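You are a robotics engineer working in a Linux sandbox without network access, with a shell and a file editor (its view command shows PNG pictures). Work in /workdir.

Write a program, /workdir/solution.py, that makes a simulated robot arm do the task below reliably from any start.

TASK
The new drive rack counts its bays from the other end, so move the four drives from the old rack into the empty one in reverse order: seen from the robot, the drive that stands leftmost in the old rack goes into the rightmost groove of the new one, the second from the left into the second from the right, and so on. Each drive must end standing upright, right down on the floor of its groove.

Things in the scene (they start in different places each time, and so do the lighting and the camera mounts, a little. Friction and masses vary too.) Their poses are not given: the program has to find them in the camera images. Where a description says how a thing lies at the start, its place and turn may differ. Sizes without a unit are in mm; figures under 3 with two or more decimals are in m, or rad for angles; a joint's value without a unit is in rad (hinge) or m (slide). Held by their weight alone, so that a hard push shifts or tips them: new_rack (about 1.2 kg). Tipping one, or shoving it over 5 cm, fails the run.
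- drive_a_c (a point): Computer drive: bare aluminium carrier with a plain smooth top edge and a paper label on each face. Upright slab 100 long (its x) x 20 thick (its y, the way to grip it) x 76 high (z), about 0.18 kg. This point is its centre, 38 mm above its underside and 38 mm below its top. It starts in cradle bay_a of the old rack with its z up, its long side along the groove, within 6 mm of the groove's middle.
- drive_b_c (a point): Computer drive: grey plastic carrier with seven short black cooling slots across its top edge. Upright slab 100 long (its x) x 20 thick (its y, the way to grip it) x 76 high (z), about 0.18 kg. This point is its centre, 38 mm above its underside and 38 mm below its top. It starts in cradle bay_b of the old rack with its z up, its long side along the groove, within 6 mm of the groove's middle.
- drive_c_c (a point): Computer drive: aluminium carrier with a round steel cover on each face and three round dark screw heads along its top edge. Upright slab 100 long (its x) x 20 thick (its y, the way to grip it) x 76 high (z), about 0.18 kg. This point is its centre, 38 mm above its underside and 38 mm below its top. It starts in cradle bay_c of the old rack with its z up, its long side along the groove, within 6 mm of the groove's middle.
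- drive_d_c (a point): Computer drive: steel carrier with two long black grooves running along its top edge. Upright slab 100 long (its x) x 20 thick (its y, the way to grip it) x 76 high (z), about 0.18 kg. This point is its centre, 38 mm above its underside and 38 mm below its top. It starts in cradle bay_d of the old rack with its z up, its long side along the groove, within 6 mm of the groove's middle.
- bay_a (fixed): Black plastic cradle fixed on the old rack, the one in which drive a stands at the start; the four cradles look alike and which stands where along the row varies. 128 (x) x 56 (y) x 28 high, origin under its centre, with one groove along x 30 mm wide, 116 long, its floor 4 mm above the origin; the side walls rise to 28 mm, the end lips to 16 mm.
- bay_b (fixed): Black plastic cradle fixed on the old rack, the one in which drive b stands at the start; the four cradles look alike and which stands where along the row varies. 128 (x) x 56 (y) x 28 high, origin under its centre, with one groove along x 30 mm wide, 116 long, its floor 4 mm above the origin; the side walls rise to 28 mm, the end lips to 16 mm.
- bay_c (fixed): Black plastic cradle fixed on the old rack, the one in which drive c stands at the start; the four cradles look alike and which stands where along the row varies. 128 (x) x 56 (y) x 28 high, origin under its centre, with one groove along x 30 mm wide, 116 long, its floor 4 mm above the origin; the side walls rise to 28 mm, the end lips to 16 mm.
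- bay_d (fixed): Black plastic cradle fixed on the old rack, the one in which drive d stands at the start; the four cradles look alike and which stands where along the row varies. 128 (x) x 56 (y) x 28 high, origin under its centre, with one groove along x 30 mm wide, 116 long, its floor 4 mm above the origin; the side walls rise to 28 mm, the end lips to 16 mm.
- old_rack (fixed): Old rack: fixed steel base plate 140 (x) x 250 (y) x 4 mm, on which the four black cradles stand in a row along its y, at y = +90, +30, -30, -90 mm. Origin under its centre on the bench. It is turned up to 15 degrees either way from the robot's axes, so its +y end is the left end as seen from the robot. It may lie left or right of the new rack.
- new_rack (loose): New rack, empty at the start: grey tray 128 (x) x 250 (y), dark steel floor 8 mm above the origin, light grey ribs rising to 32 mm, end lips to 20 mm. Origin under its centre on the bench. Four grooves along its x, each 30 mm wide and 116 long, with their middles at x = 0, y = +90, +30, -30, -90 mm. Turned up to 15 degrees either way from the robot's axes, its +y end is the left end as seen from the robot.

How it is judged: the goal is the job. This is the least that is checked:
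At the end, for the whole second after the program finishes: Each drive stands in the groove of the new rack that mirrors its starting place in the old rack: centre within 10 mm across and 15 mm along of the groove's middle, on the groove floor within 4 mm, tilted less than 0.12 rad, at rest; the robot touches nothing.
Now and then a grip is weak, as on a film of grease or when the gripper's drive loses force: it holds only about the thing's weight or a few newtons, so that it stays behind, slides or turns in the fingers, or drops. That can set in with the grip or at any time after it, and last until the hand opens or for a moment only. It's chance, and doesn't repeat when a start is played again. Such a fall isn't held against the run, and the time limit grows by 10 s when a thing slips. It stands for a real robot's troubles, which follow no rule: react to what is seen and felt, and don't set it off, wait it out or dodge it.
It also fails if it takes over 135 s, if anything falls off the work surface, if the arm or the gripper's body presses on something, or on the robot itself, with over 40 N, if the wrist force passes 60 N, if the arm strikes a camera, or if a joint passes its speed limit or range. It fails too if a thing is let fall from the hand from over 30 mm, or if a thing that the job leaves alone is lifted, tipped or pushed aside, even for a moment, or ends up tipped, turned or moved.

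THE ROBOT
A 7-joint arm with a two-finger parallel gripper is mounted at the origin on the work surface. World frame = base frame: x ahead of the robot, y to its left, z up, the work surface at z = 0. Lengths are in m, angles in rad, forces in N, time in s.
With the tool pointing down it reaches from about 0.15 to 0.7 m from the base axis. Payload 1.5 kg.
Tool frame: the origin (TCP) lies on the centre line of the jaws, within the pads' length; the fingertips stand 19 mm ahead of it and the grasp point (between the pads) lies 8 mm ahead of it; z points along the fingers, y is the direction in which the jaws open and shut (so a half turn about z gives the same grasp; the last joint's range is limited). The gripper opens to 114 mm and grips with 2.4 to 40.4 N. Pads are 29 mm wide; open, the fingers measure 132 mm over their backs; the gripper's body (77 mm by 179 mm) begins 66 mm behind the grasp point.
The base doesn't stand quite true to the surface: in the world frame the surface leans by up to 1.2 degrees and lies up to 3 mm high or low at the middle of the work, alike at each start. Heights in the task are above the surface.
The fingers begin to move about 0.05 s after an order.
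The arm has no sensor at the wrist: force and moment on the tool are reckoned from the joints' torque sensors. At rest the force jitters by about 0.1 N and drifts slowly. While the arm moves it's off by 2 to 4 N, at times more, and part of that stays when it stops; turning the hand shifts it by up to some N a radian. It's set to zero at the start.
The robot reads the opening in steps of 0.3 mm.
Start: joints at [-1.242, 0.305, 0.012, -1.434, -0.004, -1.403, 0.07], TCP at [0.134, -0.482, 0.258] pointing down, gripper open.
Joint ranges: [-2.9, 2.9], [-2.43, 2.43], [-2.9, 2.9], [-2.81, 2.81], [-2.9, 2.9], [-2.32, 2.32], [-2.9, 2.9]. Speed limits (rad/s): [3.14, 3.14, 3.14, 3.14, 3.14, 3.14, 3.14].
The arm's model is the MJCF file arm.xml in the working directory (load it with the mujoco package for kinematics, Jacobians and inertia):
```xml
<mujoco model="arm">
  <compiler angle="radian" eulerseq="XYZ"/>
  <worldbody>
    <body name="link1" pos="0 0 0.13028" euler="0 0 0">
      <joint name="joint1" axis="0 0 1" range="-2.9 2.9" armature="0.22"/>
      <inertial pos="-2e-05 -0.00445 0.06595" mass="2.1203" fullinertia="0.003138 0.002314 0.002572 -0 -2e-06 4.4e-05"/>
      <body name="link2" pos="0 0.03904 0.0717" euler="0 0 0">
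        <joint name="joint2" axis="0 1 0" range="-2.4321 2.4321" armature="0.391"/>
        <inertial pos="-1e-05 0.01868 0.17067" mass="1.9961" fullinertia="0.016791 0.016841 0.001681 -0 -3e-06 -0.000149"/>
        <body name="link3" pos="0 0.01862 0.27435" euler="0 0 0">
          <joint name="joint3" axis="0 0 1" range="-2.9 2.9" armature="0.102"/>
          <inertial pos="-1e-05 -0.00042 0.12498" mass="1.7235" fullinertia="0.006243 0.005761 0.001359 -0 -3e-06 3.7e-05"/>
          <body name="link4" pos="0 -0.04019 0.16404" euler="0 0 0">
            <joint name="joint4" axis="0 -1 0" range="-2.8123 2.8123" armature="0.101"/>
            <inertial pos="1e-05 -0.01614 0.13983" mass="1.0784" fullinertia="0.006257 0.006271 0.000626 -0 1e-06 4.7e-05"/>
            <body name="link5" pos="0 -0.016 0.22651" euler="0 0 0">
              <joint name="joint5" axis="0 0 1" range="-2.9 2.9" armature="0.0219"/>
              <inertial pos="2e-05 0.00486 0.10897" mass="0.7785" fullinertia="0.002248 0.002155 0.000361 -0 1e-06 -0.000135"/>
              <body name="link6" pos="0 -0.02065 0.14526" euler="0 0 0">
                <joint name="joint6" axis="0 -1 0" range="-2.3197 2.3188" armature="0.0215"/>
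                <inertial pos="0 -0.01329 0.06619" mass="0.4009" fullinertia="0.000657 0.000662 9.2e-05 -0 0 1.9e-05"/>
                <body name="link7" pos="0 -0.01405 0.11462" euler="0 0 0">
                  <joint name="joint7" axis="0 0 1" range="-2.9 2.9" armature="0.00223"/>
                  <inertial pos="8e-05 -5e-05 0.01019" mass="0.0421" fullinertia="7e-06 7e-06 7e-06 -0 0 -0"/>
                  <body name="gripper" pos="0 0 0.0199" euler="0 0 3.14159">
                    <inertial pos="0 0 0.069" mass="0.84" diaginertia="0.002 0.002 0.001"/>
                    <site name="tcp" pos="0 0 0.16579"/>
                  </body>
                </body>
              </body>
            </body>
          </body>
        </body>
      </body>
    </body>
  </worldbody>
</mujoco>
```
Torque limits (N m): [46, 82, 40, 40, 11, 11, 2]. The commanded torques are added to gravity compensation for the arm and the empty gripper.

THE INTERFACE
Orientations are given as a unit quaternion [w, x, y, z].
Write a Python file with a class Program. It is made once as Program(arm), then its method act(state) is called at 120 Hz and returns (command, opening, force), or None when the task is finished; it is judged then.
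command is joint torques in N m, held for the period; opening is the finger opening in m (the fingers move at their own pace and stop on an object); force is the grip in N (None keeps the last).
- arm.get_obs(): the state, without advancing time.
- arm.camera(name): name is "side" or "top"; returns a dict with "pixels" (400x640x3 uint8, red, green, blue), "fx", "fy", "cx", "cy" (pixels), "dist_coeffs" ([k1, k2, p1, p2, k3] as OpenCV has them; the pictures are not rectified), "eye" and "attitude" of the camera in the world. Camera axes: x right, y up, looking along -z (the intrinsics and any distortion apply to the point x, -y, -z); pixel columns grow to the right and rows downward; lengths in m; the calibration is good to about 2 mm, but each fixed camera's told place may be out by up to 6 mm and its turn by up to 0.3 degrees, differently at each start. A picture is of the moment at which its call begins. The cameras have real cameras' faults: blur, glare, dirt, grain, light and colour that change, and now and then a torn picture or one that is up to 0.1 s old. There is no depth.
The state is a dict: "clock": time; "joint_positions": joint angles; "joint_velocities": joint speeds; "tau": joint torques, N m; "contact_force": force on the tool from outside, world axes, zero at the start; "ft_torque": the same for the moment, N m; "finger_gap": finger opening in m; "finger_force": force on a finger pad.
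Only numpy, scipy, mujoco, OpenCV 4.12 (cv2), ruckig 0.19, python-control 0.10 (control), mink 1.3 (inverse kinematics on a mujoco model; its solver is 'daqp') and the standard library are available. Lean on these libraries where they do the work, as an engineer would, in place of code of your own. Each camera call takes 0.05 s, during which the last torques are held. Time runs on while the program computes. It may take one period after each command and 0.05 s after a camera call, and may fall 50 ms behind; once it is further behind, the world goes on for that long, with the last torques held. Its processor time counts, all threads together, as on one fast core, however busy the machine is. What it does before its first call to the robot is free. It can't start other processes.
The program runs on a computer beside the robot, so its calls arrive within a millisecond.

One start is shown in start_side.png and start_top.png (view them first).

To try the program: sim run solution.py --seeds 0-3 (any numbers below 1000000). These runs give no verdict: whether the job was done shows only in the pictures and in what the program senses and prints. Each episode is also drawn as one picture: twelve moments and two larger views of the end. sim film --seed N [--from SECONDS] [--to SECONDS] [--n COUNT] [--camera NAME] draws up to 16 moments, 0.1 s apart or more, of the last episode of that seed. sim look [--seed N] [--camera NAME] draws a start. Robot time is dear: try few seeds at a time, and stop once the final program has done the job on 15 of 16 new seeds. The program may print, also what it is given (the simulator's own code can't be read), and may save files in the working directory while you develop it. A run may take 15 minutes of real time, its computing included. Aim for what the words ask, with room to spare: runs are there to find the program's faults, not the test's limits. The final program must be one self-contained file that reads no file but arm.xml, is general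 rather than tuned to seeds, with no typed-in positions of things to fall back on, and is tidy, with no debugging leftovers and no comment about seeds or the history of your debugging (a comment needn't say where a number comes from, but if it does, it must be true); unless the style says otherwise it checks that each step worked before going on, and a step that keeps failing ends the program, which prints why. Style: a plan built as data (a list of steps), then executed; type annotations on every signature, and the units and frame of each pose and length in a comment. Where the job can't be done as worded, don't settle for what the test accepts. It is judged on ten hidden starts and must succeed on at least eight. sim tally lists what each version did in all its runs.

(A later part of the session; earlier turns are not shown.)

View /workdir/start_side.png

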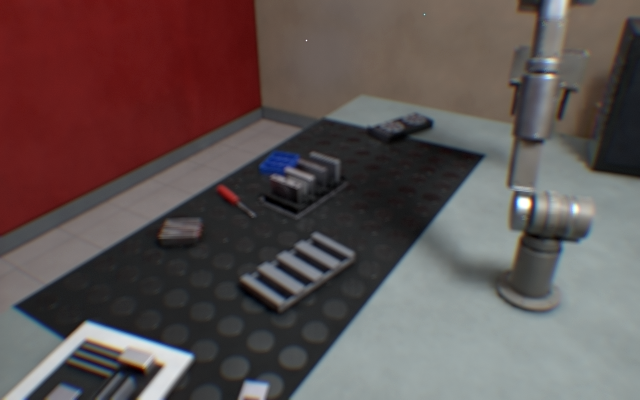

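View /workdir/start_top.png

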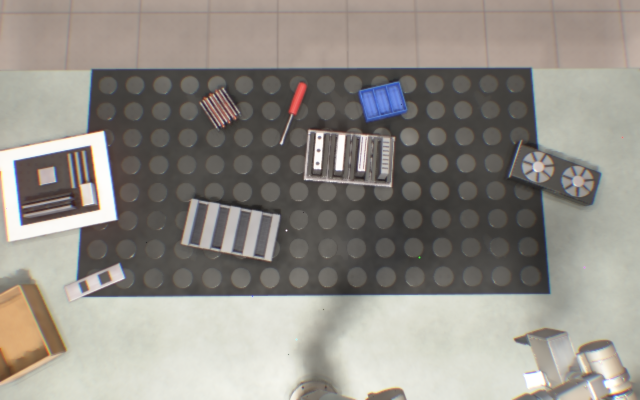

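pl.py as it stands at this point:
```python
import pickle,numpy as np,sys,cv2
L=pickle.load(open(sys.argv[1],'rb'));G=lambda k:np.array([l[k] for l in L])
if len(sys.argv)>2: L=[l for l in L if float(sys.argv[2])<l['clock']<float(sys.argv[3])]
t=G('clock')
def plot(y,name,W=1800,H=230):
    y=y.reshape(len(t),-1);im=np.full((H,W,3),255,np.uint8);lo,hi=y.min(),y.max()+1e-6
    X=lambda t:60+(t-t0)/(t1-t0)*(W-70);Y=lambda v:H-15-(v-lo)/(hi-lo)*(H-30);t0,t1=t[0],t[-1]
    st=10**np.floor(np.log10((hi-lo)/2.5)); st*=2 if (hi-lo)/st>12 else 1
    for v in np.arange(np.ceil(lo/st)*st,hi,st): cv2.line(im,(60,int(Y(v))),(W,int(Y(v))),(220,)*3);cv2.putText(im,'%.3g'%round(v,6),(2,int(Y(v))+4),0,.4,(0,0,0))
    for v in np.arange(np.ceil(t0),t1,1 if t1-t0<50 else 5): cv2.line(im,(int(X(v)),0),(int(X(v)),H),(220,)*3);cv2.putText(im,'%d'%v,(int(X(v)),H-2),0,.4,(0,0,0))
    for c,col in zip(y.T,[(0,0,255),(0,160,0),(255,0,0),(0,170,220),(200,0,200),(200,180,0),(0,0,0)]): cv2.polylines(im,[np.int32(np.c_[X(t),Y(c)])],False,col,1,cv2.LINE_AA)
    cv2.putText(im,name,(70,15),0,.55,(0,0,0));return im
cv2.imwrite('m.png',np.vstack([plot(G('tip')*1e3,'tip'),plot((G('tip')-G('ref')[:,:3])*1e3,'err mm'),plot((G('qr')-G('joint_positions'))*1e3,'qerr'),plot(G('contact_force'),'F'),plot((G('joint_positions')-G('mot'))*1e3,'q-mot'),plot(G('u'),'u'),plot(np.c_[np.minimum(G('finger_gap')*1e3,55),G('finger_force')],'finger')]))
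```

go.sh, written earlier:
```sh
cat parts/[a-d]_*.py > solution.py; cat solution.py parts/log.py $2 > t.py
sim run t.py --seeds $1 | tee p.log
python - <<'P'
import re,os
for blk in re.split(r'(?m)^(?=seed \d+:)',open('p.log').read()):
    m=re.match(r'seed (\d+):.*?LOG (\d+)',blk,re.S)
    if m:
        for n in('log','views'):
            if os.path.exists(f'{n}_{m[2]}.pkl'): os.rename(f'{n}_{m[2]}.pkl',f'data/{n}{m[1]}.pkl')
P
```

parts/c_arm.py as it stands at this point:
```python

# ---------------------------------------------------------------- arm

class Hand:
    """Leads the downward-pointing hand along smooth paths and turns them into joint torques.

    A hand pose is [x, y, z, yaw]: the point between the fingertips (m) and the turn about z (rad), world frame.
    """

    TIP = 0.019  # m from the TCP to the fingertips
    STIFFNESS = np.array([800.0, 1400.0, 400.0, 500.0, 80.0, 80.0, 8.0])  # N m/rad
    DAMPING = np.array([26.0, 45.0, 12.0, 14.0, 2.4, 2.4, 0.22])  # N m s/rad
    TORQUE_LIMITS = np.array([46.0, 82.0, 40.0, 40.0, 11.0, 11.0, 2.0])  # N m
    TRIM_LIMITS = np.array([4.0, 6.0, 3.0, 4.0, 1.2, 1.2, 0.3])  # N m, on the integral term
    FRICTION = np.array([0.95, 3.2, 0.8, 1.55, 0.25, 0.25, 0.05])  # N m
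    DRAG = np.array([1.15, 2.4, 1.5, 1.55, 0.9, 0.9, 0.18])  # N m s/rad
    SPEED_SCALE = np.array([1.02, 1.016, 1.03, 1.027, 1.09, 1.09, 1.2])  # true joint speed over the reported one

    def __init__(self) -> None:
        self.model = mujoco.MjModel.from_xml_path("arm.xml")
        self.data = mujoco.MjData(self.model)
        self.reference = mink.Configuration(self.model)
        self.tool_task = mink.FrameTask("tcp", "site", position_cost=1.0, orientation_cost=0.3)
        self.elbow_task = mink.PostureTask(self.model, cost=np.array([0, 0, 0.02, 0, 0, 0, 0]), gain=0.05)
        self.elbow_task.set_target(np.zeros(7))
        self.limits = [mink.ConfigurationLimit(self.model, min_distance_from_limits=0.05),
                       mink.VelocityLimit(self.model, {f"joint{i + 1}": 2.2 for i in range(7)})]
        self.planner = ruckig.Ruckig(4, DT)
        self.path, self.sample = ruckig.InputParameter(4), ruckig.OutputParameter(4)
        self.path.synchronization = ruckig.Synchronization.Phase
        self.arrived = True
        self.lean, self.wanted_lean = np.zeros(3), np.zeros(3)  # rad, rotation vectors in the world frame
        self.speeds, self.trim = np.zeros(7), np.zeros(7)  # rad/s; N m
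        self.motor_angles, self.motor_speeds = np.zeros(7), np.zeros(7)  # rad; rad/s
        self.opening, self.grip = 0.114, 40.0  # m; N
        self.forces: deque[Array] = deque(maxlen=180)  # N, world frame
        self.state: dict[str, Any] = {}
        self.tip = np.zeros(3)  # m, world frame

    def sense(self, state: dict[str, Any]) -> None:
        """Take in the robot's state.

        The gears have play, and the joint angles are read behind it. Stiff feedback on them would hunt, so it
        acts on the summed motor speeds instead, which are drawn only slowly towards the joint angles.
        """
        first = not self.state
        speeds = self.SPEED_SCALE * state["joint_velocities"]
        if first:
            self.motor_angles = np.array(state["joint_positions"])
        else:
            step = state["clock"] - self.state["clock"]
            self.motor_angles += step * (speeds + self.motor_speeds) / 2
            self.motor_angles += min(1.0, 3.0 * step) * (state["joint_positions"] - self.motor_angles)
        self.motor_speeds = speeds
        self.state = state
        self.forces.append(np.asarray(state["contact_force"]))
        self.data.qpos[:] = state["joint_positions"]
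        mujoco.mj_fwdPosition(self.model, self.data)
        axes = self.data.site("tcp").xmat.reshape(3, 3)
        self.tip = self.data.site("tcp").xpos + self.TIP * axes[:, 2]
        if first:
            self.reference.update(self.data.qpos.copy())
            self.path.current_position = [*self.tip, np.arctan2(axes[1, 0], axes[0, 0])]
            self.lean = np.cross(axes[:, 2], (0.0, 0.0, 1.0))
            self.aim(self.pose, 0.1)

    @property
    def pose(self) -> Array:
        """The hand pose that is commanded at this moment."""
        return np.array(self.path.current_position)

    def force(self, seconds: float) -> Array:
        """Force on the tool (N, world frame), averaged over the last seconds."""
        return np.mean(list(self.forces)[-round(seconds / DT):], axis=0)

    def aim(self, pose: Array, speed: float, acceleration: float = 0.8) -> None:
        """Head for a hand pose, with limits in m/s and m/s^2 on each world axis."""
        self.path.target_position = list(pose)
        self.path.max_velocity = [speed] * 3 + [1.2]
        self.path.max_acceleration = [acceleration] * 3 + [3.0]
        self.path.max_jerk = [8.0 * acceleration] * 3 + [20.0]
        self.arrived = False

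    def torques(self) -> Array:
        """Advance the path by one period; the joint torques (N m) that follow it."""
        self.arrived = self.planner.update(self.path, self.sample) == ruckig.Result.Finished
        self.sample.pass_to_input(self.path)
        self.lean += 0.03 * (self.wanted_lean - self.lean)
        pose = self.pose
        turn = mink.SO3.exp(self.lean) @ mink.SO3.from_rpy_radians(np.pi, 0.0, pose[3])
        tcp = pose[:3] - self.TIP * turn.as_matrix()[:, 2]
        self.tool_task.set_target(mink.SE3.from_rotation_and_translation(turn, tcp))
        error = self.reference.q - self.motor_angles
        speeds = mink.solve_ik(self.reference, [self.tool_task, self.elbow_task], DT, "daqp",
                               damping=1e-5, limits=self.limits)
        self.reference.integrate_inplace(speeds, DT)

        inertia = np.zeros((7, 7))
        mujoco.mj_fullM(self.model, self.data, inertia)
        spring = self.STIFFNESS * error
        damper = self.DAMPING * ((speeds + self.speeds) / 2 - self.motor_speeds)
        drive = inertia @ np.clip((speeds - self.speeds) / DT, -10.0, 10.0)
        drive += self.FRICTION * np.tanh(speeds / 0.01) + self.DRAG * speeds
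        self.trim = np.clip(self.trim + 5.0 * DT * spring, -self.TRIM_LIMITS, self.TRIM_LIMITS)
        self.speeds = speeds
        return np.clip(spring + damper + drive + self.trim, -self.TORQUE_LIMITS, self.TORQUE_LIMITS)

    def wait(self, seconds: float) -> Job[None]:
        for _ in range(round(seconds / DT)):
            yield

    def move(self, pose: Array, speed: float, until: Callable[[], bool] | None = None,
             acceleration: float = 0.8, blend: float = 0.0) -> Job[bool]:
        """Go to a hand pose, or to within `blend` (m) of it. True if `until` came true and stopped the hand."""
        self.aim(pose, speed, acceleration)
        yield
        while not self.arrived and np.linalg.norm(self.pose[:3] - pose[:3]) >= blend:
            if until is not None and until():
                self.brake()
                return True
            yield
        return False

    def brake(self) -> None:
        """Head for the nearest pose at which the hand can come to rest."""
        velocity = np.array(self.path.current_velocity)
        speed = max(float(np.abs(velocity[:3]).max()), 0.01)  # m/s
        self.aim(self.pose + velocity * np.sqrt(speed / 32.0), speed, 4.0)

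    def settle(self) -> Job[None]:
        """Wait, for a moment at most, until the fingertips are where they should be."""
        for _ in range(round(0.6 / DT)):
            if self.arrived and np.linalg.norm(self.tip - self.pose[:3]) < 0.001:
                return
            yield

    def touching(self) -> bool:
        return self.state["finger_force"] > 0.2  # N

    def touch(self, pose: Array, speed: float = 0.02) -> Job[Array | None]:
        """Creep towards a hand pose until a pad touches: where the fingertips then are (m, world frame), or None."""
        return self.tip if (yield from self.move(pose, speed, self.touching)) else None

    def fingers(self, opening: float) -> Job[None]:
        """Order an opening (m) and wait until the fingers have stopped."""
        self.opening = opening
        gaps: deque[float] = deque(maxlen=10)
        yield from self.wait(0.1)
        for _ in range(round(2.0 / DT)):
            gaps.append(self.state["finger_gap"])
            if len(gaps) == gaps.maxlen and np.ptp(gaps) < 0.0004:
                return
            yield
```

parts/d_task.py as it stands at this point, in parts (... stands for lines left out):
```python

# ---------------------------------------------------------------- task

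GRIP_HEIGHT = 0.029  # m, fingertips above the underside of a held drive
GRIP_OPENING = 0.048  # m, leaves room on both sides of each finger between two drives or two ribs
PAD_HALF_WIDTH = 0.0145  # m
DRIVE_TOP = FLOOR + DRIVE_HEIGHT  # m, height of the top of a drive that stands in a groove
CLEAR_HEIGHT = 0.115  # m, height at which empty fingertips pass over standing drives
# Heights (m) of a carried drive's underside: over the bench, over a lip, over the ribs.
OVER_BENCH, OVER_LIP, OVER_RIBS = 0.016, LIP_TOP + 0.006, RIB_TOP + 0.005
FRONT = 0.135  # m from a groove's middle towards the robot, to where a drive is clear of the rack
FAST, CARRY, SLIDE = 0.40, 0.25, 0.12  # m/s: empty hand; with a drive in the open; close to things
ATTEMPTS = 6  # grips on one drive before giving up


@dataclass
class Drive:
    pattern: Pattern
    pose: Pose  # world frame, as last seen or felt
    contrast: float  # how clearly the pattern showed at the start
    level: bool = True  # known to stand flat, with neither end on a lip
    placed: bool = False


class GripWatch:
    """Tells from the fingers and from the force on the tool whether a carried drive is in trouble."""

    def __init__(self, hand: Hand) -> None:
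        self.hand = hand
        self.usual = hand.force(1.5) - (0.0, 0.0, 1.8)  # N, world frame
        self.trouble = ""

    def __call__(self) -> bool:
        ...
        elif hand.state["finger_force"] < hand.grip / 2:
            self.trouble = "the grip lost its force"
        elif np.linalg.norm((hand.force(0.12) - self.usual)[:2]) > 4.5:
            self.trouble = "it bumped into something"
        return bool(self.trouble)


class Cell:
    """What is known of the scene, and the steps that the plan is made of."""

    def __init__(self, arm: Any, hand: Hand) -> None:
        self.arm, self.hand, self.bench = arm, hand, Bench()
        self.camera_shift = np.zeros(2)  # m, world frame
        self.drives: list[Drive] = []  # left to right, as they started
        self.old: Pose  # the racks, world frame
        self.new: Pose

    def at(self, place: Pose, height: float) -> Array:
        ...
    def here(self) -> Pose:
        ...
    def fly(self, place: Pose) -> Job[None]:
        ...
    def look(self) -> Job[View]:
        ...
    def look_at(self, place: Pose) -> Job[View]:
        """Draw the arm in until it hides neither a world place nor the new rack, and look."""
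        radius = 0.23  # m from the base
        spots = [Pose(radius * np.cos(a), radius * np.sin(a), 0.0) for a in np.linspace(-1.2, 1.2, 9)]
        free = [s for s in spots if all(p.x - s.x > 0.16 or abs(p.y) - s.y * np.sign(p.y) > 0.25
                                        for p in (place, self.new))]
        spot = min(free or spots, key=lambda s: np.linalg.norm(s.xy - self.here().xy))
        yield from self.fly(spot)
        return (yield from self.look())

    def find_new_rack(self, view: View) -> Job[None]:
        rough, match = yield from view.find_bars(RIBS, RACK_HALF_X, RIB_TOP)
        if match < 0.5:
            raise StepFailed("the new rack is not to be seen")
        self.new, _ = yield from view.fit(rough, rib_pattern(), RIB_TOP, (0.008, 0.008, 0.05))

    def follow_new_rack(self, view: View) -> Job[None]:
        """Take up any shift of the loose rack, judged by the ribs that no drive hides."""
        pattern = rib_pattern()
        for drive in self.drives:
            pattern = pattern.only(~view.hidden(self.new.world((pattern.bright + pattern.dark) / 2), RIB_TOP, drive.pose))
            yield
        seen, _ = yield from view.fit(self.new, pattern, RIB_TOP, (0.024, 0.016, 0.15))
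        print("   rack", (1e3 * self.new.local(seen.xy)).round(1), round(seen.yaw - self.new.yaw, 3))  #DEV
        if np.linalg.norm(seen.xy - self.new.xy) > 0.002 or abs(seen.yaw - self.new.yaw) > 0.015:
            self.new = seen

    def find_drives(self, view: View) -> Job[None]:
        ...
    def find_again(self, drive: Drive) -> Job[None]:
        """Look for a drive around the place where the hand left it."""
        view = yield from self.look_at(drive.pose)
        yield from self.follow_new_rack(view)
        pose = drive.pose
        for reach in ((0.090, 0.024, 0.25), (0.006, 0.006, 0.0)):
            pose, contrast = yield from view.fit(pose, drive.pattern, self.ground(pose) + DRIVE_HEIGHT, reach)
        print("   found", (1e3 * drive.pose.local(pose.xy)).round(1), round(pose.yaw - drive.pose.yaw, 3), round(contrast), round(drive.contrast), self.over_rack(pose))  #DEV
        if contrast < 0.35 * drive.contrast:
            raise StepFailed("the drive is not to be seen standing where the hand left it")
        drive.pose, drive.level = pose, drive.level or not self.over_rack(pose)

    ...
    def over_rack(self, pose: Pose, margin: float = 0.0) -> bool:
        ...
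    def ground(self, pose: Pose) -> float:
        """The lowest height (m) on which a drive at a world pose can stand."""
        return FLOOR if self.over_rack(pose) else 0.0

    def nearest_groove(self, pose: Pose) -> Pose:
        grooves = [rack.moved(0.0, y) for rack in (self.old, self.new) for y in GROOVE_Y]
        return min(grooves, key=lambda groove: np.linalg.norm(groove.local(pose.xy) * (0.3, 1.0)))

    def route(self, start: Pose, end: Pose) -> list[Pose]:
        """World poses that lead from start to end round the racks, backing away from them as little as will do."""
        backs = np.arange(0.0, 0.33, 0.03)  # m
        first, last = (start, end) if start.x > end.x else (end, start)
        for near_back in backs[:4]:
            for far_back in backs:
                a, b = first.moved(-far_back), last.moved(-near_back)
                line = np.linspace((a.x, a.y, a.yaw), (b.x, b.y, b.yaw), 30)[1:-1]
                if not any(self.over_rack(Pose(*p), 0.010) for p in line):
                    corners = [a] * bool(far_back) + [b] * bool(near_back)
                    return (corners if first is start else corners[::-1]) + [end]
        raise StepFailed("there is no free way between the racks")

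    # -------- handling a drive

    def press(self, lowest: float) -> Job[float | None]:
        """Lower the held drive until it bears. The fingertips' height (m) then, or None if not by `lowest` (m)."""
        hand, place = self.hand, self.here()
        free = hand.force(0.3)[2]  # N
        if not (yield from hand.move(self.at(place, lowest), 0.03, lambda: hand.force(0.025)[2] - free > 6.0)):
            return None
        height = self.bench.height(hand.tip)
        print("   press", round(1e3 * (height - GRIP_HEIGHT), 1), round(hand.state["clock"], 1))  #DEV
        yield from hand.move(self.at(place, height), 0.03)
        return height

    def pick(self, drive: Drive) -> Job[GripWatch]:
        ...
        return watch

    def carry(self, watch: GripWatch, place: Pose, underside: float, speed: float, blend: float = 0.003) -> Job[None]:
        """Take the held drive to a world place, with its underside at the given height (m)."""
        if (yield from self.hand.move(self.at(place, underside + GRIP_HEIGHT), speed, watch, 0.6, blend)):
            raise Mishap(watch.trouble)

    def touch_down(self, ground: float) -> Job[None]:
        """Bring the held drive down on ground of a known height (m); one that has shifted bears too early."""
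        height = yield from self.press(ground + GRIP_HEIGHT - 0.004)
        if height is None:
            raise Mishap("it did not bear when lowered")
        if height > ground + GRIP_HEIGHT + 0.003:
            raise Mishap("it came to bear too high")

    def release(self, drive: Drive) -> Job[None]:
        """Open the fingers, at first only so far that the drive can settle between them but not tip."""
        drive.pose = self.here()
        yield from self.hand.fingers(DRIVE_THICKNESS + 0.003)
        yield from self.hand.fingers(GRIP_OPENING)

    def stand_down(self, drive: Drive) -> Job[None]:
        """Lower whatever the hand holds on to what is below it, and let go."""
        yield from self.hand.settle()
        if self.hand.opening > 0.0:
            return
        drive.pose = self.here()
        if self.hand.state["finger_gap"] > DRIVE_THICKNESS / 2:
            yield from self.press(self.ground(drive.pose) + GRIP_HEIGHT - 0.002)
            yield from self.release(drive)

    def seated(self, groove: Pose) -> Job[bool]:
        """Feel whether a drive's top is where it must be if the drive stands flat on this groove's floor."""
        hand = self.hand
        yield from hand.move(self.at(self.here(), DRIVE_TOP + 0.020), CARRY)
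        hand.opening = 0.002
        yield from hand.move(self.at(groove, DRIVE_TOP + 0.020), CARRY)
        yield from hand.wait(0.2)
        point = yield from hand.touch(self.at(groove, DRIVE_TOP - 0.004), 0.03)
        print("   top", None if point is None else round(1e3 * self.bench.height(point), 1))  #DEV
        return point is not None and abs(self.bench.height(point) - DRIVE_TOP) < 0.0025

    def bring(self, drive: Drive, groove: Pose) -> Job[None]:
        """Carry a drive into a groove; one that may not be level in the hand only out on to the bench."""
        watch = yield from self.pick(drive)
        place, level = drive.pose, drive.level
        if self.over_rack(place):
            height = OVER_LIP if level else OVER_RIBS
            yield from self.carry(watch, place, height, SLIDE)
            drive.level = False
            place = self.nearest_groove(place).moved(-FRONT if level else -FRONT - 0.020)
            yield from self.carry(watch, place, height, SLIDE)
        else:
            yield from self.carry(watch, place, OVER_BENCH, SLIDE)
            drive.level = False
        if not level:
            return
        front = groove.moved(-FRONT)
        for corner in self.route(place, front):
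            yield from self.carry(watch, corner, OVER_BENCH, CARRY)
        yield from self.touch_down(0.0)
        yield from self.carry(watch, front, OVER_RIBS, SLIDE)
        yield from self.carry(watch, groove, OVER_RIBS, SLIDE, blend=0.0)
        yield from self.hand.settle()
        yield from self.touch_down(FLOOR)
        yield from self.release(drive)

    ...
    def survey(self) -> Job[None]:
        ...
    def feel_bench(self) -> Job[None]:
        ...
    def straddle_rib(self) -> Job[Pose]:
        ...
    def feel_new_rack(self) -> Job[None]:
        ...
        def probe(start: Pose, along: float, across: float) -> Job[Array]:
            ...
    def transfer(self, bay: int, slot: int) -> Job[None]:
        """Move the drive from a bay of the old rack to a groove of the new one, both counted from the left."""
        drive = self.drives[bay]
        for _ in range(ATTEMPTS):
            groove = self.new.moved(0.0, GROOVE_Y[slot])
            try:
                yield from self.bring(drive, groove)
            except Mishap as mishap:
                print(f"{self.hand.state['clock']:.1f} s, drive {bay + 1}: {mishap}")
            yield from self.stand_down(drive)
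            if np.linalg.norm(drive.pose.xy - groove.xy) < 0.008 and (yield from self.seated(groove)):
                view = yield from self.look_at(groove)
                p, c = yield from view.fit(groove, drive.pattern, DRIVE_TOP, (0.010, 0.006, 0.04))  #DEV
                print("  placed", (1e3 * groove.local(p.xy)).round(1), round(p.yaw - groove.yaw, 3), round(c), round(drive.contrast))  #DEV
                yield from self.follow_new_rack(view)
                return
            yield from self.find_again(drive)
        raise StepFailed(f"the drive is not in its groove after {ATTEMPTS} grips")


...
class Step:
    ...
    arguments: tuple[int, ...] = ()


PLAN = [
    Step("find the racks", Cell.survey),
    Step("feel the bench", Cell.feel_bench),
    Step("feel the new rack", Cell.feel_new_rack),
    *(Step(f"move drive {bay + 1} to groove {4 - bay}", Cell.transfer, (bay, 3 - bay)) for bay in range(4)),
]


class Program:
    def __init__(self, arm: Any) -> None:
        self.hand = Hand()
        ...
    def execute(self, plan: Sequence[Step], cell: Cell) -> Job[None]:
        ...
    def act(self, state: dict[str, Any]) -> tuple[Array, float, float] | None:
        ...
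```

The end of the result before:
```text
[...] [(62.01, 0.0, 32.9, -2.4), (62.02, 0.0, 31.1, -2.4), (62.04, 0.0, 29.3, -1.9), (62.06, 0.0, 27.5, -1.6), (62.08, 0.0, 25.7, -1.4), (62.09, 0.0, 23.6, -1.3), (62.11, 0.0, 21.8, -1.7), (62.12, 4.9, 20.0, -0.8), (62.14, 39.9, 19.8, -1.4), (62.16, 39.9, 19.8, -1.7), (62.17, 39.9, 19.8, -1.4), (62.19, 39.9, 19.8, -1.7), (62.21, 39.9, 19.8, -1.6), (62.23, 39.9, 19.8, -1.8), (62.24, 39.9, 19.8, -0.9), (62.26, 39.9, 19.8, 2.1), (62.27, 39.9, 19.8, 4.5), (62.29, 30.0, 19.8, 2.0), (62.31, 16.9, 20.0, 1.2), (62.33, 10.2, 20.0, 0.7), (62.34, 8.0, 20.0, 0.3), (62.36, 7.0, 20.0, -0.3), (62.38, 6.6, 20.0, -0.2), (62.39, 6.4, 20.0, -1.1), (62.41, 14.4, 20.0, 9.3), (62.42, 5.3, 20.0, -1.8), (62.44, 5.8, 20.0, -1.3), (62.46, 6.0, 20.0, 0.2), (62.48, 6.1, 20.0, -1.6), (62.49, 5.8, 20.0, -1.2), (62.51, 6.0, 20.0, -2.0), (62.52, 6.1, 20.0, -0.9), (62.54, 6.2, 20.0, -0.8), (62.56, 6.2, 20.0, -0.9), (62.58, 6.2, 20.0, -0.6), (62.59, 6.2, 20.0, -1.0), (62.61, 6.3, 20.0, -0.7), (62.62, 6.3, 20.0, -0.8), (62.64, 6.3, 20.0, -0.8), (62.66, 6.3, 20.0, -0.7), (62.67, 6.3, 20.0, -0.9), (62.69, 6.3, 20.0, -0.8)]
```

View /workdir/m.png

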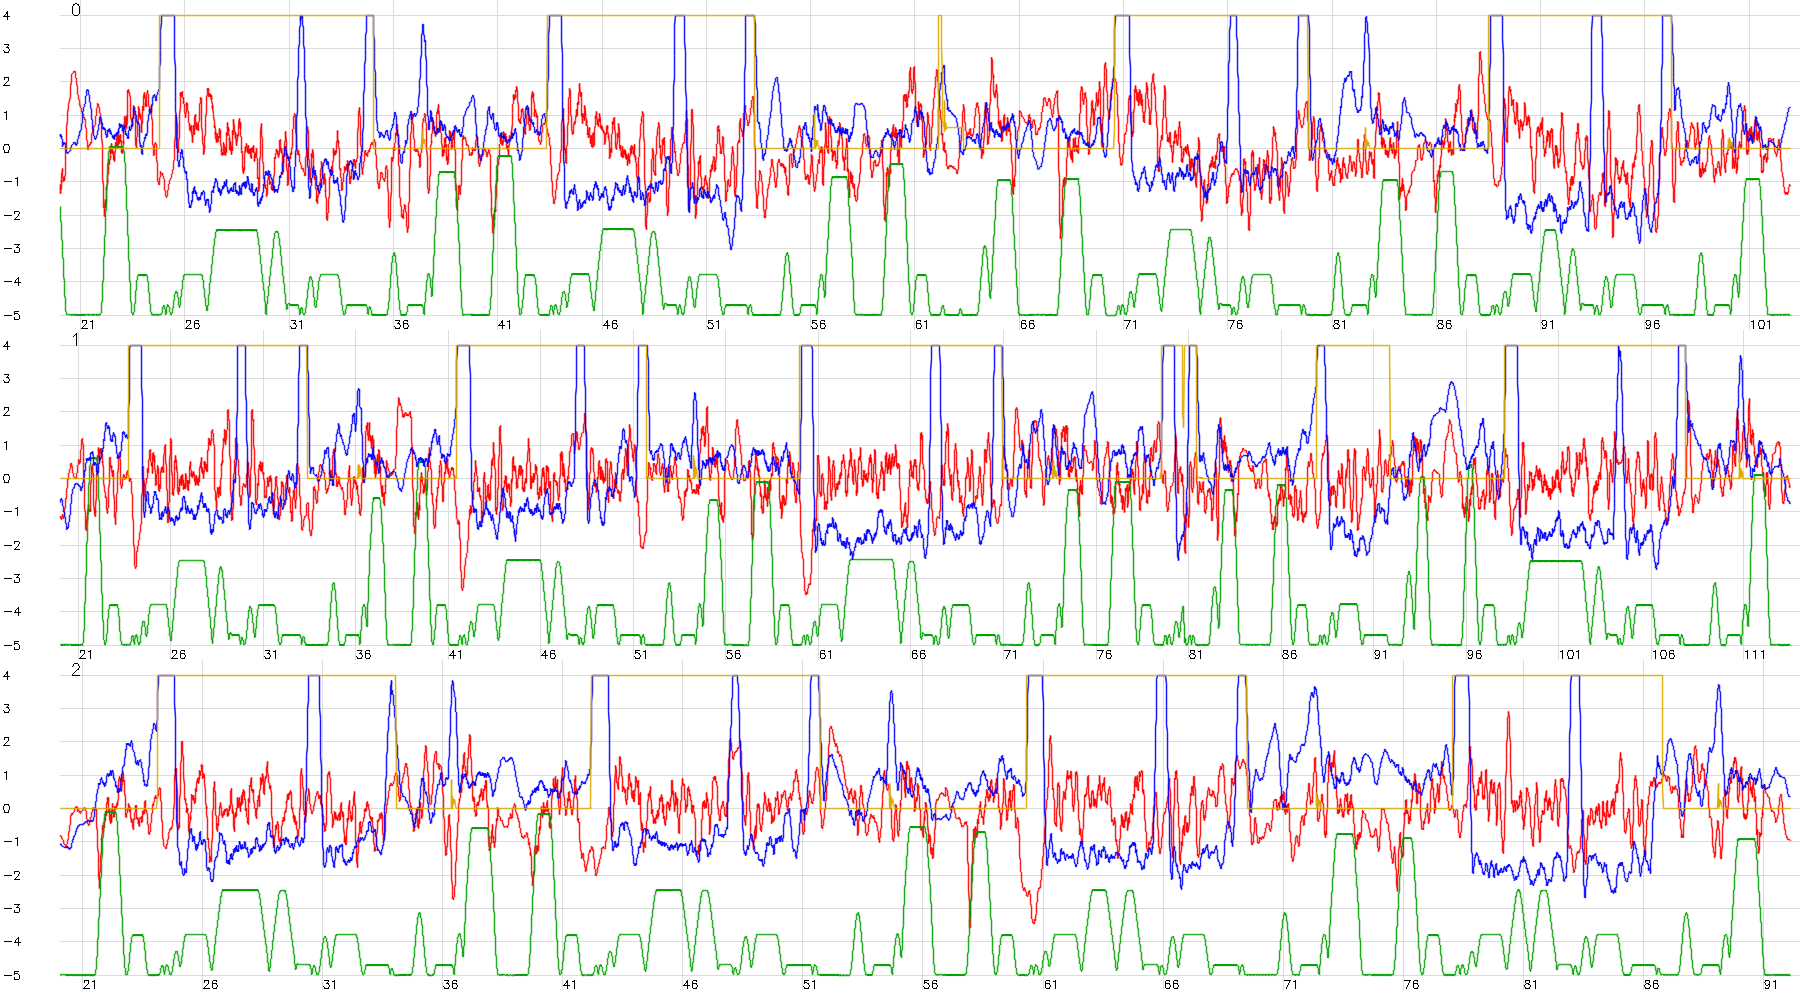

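```bash
cd /workdir; python - <<'E'
def sub(s,a,b):
    assert s.count(a)==1,a
    return s.replace(a,b)
def between(s,a,b,new):
    i=s.index(a);j=s.index(b,i);return s[:i]+new+s[j:]
s=open('parts/c_arm.py').read()
s=sub(s,"deque(maxlen=180)  # N, world frame","""deque(maxlen=60)  # N, world frame
        self.travel_forces: deque[Array] = deque(maxlen=180)  # the same, but only while travelling""")
s=sub(s,"""        self.data.qpos[:]""","""        if self.travelling():
            self.travel_forces.append(self.forces[-1])
        self.data.qpos[:]""")
s=sub(s,"    def force(self",'''    @property
    def velocity(self) -> Array:
        """The rate (m/s, rad/s) at which the commanded hand pose changes."""
        return np.array(self.path.current_velocity)

    def travelling(self) -> bool:
        """Whether the hand moves fast enough for the errors in the reckoned force to average out."""
        return bool(np.linalg.norm(self.velocity[:2]) > 0.07)  # m/s

    def force(self''')
s=sub(s,"        velocity = np.array(self.path.current_velocity)\n","")
s=sub(s,"np.abs(velocity[:3])","np.abs(self.velocity[:3])");s=sub(s,"+ velocity *","+ self.velocity *")
s=sub(s,"        self.trim = np.clip(","        if self.trimming:\n            self.trim = np.clip(")
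s=sub(s,"        self.arrived = True\n","        self.arrived = True\n        self.trimming = True  # whether the integral term runs; it would wind up against a contact\n")
open('parts/c_arm.py','w').write(s)

s=open('parts/d_task.py').read()
s=sub(s,"    placed: bool = False\n","")
s=between(s,"    def __init__(self, hand: Hand)","class Cell",'''    RECENT = 36  # periods over which the force is averaged

    def __init__(self, hand: Hand) -> None:
        self.hand = hand
        self.empty = np.mean(hand.travel_forces, axis=0)  # N, world frame, as read on the way to the drive
        self.forces = deque([self.empty - (0.0, 0.0, DRIVE_WEIGHT)] * 2 * self.RECENT, maxlen=4 * self.RECENT)
        self.trouble = ""

    def __call__(self) -> bool:
        self.trouble = self.check_fingers() or self.check_force()
        return bool(self.trouble)

    def check_fingers(self) -> str:
        if abs(self.hand.state["finger_gap"] - DRIVE_THICKNESS) > 0.003:
            return "it is not square between the fingers"
        return "the grip lost its force" if self.hand.state["finger_force"] < 0.7 * self.hand.grip else ""

    def check_force(self) -> str:
        if not self.hand.travelling():
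            return ""
        self.forces.append(self.hand.forces[-1])
        forces = np.array(self.forces)
        before, now = forces[:-self.RECENT].mean(axis=0), forces[-self.RECENT:].mean(axis=0)
        heading = self.hand.velocity[:2] / np.linalg.norm(self.hand.velocity[:2])
        drag = (before - forces[-self.RECENT // 2:].mean(axis=0))[:2] @ heading  # N
        STAT.append((drag, min(now[2] - before[2] - 1.05, now[2] - self.empty[2] + 0.6)))  #DEV
        if drag > 2.8:
            return "it bumped into something"
        return "its weight left the hand" if now[2] > max(before[2] + 1.05, self.empty[2] - 0.6) else ""


STAT = []  #DEV
''')
s=sub(s,"PAD_HALF_WIDTH = 0.0145  # m\n","PAD_HALF_WIDTH = 0.0145  # m\nDRIVE_WEIGHT = 1.8  # N\n")
s=sub(s,"        self.old: Pose ","        self.heading = 0.0  # +1 or -1: which way along its length the held drive was last carried\n        self.old: Pose ")
s=sub(s,"radius = 0.23","radius = 0.26")
s=sub(s,"def follow_new_rack(self, view: View)","def follow_new_rack(self, view: View, reach: tuple[float, float, float])")
s=sub(s,"Take up any shift of the loose rack, judged","Take up any shift of the loose rack within `reach` (m, m, rad), judged")
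s=sub(s,"RIB_TOP, (0.024, 0.016, 0.15))","RIB_TOP, reach)")
s=sub(s,"            pattern = pattern.only(~view.hidden(self.new.world((pattern.bright + pattern.dark) / 2), RIB_TOP, drive.pose))",
"            points = self.new.world((pattern.bright + pattern.dark) / 2)\n            pattern = pattern.only(~view.hidden(points, RIB_TOP, drive.pose))")
s=between(s,"        yield from self.follow_new_rack(view)\n        pose = drive.pose","            pose, contrast =","""        yield from self.follow_new_rack(view, (0.030, 0.016, 0.2))
        pose = drive.pose
        wide = (0.060, 0.006, 0.08) if self.over_rack(pose, 0.020) else (0.060, 0.020, 0.25)  # m, m, rad
        for reach in (wide, (0.004, 0.004, 0.0)):
""")
s=between(s,"    def route(","    # -------- handling",'''    def route(self, start: Pose, end: Pose) -> Job[list[Pose]]:
        """World poses that lead from start to end round the racks, backing away from them as little as will do."""
        backs = np.arange(0.0, 0.33, 0.03)  # m
        ways = [(start.moved(-out), end.moved(-back), out + back) for out in backs for back in backs]
        for a, b, _ in sorted(ways, key=lambda way: way[2] + np.linalg.norm(way[0].xy - way[1].xy)):
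            line = np.linspace((a.x, a.y, a.yaw), (b.x, b.y, b.yaw), 50)[1:]
            if not any(self.over_rack(Pose(*p), 0.012) for p in line):
                return [pose for pose in (a, b) if pose not in (start, end)] + [end]
            yield
        raise StepFailed("there is no free way between the racks")

''')
s=between(s,"        if not (yield from hand.move(self.at(place, lowest)","    def touch_down",'''        hand.trimming = False
        bears = yield from hand.move(self.at(place, lowest), 0.03, lambda: hand.force(0.025)[2] - free > 5.0)
        hand.trimming = True
        height = self.bench.height(hand.tip)
        print("   press", bears, round(1e3 * (height - GRIP_HEIGHT), 1), round(hand.state["clock"], 1), (1e3 * place.local(hand.tip[:2])).round(1))  #DEV
        return height if bears else None

    def pick(self, drive: Drive) -> Job[GripWatch]:
        """Grip a drive, and press it down lightly to feel that the fingers hold."""
        hand, height = self.hand, self.ground(drive.pose) + GRIP_HEIGHT
        hand.opening = GRIP_OPENING
        yield from self.fly(drive.pose)
        watch = GripWatch(hand)
        for _ in range(2):
            if (yield from hand.move(self.at(drive.pose, height), SLIDE, lambda: hand.state["finger_force"] > 2.0)):
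                raise Mishap("the fingers came down on something")
            yield from hand.fingers(0.0)
            print("   grip", round(hand.state["clock"], 1), (1e3 * drive.pose.local(hand.tip[:2])).round(1))  #DEV
            if not watch() and (not drive.level or (yield from self.press(height - 0.005))) and not watch():
                return watch
            print("   regrip", watch.trouble)  #DEV
            yield from hand.fingers(GRIP_OPENING)
        raise Mishap(watch.trouble or "the fingers slide on it")

    def carry(self, watch: GripWatch, place: Pose, underside: float, speed: float, blend: float = 0.003) -> Job[None]:
        """Take the held drive to within `blend` (m) of a world place, with its underside at the given height (m)."""
        self.heading = np.sign(self.here().local(place.xy)[0])
        if (yield from self.hand.move(self.at(place, underside + GRIP_HEIGHT), speed, watch, 0.6, blend)):
            raise Mishap(watch.trouble)

''')
s=sub(s,"ground + GRIP_HEIGHT - 0.004","ground + GRIP_HEIGHT - 0.005")
s=sub(s,"""        drive.pose = self.here()
        yield from self.hand.fingers(DRIVE_THICKNESS + 0.003)
        yield from self.hand.fingers(GRIP_OPENING)
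""","""        drive.pose = self.here()
        self.hand.aim(self.at(drive.pose, self.bench.height(self.hand.tip)), 0.03)
        yield from self.hand.wait(0.15)
        yield from self.hand.fingers(DRIVE_THICKNESS + 0.003)
        yield from self.hand.fingers(GRIP_OPENING)
""")
s=between(s,"        yield from self.hand.settle()\n        if self.hand.opening > 0.0","    def seated",'''        if self.hand.opening > 0.0:
            return
        yield from self.hand.settle()
        yield from self.hand.fingers(0.0)
        if self.hand.state["finger_gap"] > DRIVE_THICKNESS / 2:
            yield from self.press(self.ground(self.here()) + GRIP_HEIGHT - 0.002)
            yield from self.release(drive)
        else:  # the fingers have slid off its end
            drive.pose = self.here().moved(-self.heading * (DRIVE_LENGTH / 2 + 2 * PAD_HALF_WIDTH))

''')
s=between(s,"        watch = yield from self.pick(drive)","        yield from self.touch_down(0.0)",'''        start, level, front = drive.pose, drive.level, groove.moved(-FRONT)
        outside, lift = start, OVER_BENCH
        if self.over_rack(start):
            outside = self.nearest_groove(start).moved(-FRONT if level else -FRONT - 0.020)
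            lift = OVER_LIP if level else OVER_RIBS
        corners = yield from self.route(outside, front)
        watch = yield from self.pick(drive)
        yield from self.carry(watch, start, lift, SLIDE, blend=0.001)
        drive.level = False
        yield from self.carry(watch, outside, lift, SLIDE)
        if not level:
            return
        for corner in corners:
            yield from self.carry(watch, corner, OVER_BENCH, CARRY)
''')
s=between(s,"                view = yield from self.look_at(groove)","                return\n            yield from self.find_again","")
s=sub(s,'''grips")

''','''grips")

    def inspect(self, bay: int) -> Job[None]:
        """With the arm drawn back, see just where a placed drive stands and whether the new rack has shifted."""
        drive = self.drives[bay]
        view = yield from self.look_at(drive.pose)
        g = drive.pose  #DEV
        drive.pose, _ = yield from view.fit(drive.pose, drive.pattern, DRIVE_TOP, (0.008, 0.004, 0.04))
        print("  placed", (1e3 * g.local(drive.pose.xy)).round(1), round(_), round(drive.contrast), "guards", np.max(STAT, 0).round(2)); STAT.clear()  #DEV
        yield from self.follow_new_rack(view, (0.008, 0.006, 0.04))

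''')
s=between(s,"    *(Step(f\"move","]\n\n\nclass Program",'''    *(step for bay in range(4) for step in (
        Step(f"move drive {bay + 1} to groove {4 - bay}", Cell.transfer, (bay, 3 - bay)),
        Step("look over the new rack", Cell.inspect, (bay,)))),
''')
s=sub(s,"LIP_TOP + 0.006, RIB_TOP + 0.005","LIP_TOP + 0.008, RIB_TOP + 0.005")
open('parts/d_task.py','w').write(s)
E
bash go.sh 3-5; python pl.py data/log3.pkl 0 45
```

View /workdir/m.png

```text
seed 3: stopped at 53.25 s: the program stopped with an error, or used up its computing time (53.25 s)
  peaks (forces smoothed over 0.04 s; joint_speed as a share of its limit): {'wrist_N': 20.9, 'joint_speed': 0.47}
  printed:
    Traceback (most recent call last):
      File "/workdir/t.py", line 834, in act
        r=_P.act(s,st)
      File "/workdir/t.py", line 820, in act
        return self.hand.torques(), self.hand.opening, self.hand.grip
               ~~~~~~~~~~~~~~~~~^^
      File "/workdir/t.py", line 338, in torques
        self.arrived = self.planner.update(self.path, self.sample) == ruckig.Result.Finished
                       ~~~~~~~~~~~~~~~~~~~^^^^^^^^^^^^^^^^^^^^^^^^
    ruckig.RuckigError: 
    [ruckig] error in step 2 in dof: 3 for t sync: 0.000000 input: 
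    inp.synchronization = Synchronization.Phase
    inp.current_position = [0.2145872598765163, 0.1468070430827091, 0.1097252509059436, 2.99669790402449e-16]
    inp.current_velocity = [-1.387778780781446e-17, 0, -5.637851296924623e-18, 2.220446049250313e-16]
    inp.current_acceleration = [0, 0, 0, 0]
    inp.target_position = [0.2145872598765163, 0.1468070430827091, 0.1097252509059436, 2.99669790402449e-16]
    inp.target_velocity = [0, 0, 0, 0]
    inp.target_acceleration = [0, 0, 0, 0]
    inp.max_velocity = [0.4, 0.4, 0.4, 1.2]
    inp.max_acceleration = [0.8, 0.8, 0.8, 3]
    inp.max_jerk = [6.4, 6.4, 6.4, 20]
    inp.max_position = [inf, inf, inf, inf]
    inp.min_position = [-inf, -inf, -inf, -inf]
    
    calib [ 0.0136 -0.0044  0.018  -0.0448] [-0.0008  0.0039] [ 0.0023 -0.0201] 20.2
       grip 23.8 [ 0.3 -0.1]
       press True 8.5 23.8 [ 0.3 -0.2]
       press True 0.5 29.1 [-0.6  0.8]
       press True 8.5 32.1 [-0.1  0.7]
       top 83.4
      placed [-1.2  1.6] 72 66 guards [ 1.58 -1.15]
       rack [0. 0.] 0.0
       grip 39.4 [ 0.3 -0.2]
       press True 8.5 39.5 [ 0.3 -0.2]
       press True 0.5 45.4 [ 0.1 -0.7]
       press True 8.5 48.5 [0.1 0.6]
       top 83.4
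      placed [-0.8  1.6] 77 78 guards [ 1.56 -0.62]
       rack [ 0.  -0.4] 0.0
seed 4: ran (85.33 s, 0.38 s of it while the program computed)
  peaks (forces smoothed over 0.04 s; joint_speed as a share of its limit): {'wrist_N': 20.44, 'joint_speed': 0.53}
  printed:
    calib [ 0.0099 -0.0081  0.018  -0.037 ] [ 0.0065 -0.0002] [ 0.003  -0.0199] 20.2
       grip 23.9 [0.1 0.4]
       press True 8.6 23.9 [0.  0.4]
       press True 0.7 29.7 [1.  0.7]
       press True 8.6 32.7 [0.3 0.5]
       top 83.4
      placed [-2.4  1.6] 76 75 guards [ 1.42 -0.55]
       rack [0. 0.] -0.003
       grip 40.3 [0.3 0.3]
       press True 8.6 40.4 [0.3 0.4]
       press True 0.7 45.6 [0.9 0.1]
       press True 8.7 48.6 [0.2 0.7]
       top 83.4
      placed [-2.  2.] 111 123 guards [ 1.35 -0.12]
       rack [0.  0.4] -0.003
       grip 56.1 [0.1 0.3]
       press True 8.5 56.1 [0.1 0.3]
       press True 0.6 60.9 [0.5 0.4]
       press True 8.6 63.9 [0.3 0.8]
       top 83.4
      placed [-1.2  2. ] 70 59 guards [ 1.66 -0.21]
       rack [0. 0.] -0.003
       grip 71.3 [-0.2  0. ]
       press True 8.5 71.4 [-0.2  0. ]
       press True 0.6 75.7 [1.2 0.3]
       press True 8.6 78.8 [0.3 0.7]
       top 83.3
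      placed [-1.6  0.4] 88 75 guards [ 1.94 -0.95]
       rack [0.  0.4] -0.003
    All four drives stand in the new rack.
    LOG 3004011
seed 5: ran (86.57 s, 0.5 s of it while the program computed)
  peaks (forces smoothed over 0.04 s; joint_speed as a share of its limit): {'wrist_N': 26.05, 'joint_speed': 0.49}
  printed:
    calib [ 0.01   -0.008   0.018  -0.0412] [0.0014 0.    ] [ 0.0024 -0.0197] 20.4
       grip 23.6 [ 0.3 -0.5]
       press True 8.6 23.7 [ 0.3 -0.5]
       press True 0.5 28.0 [ 1.7 -0.3]
       press True 8.5 31.1 [0.2 0.8]
       top 83.4
      placed [0.8 1.6] 103 118 guards [ 1.54 -1.11]
       rack [0. 0.] 0.0
       grip 38.4 [ 0.3 -0.2]
       press True 8.5 38.5 [ 0.3 -0.2]
       press True 0.4 43.4 [ 1.6 -0.8]
       press True 8.5 46.5 [0.4 0.5]
       top 83.4
      placed [1.2 1.2] 60 87 guards [ 1.03 -0.07]
       rack [-0.  -0.4] -0.003
       grip 54.0 [ 0.2 -1. ]
       press True 8.6 54.1 [ 0.2 -1. ]
       press True 0.5 59.5 [ 1.5 -0.3]
       press True 8.6 62.5 [-0.1  1. ]
       top 83.4
      placed [1.6 1.6] 45 64 guards [ 2.13 -0.96]
       rack [-0.  -0.4] -0.003
       grip 70.2 [ 0.2 -0.5]
       press True 8.6 70.3 [ 0.2 -0.5]
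       press True 0.4 76.6 [ 1.9 -1.5]
       press True 8.4 79.7 [0.  1.1]
       top 83.4
      placed [1.6 1.6] 52 77 guards [ 1.79 -0.59]
       rack [-0.  -0.8] -0.003
    All four drives stand in the new rack.
    LOG 3093235
seed 3 drawn, picture: /workdir/pics/film_23_3.png
seed 4 drawn, picture: /workdir/pics/film_23_4.png
seed 5 drawn, picture: /workdir/pics/film_23_5.png
3 run
Traceback (most recent call last):
  File "/workdir/pl.py", line 2, in <module>
    L=pickle.load(open(sys.argv[1],'rb'));G=lambda k:np.array([l[k] for l in L])
                  ~~~~^^^^^^^^^^^^^^^^^^
FileNotFoundError: [Errno 2] No such file or directory: 'data/log3.pkl'
```

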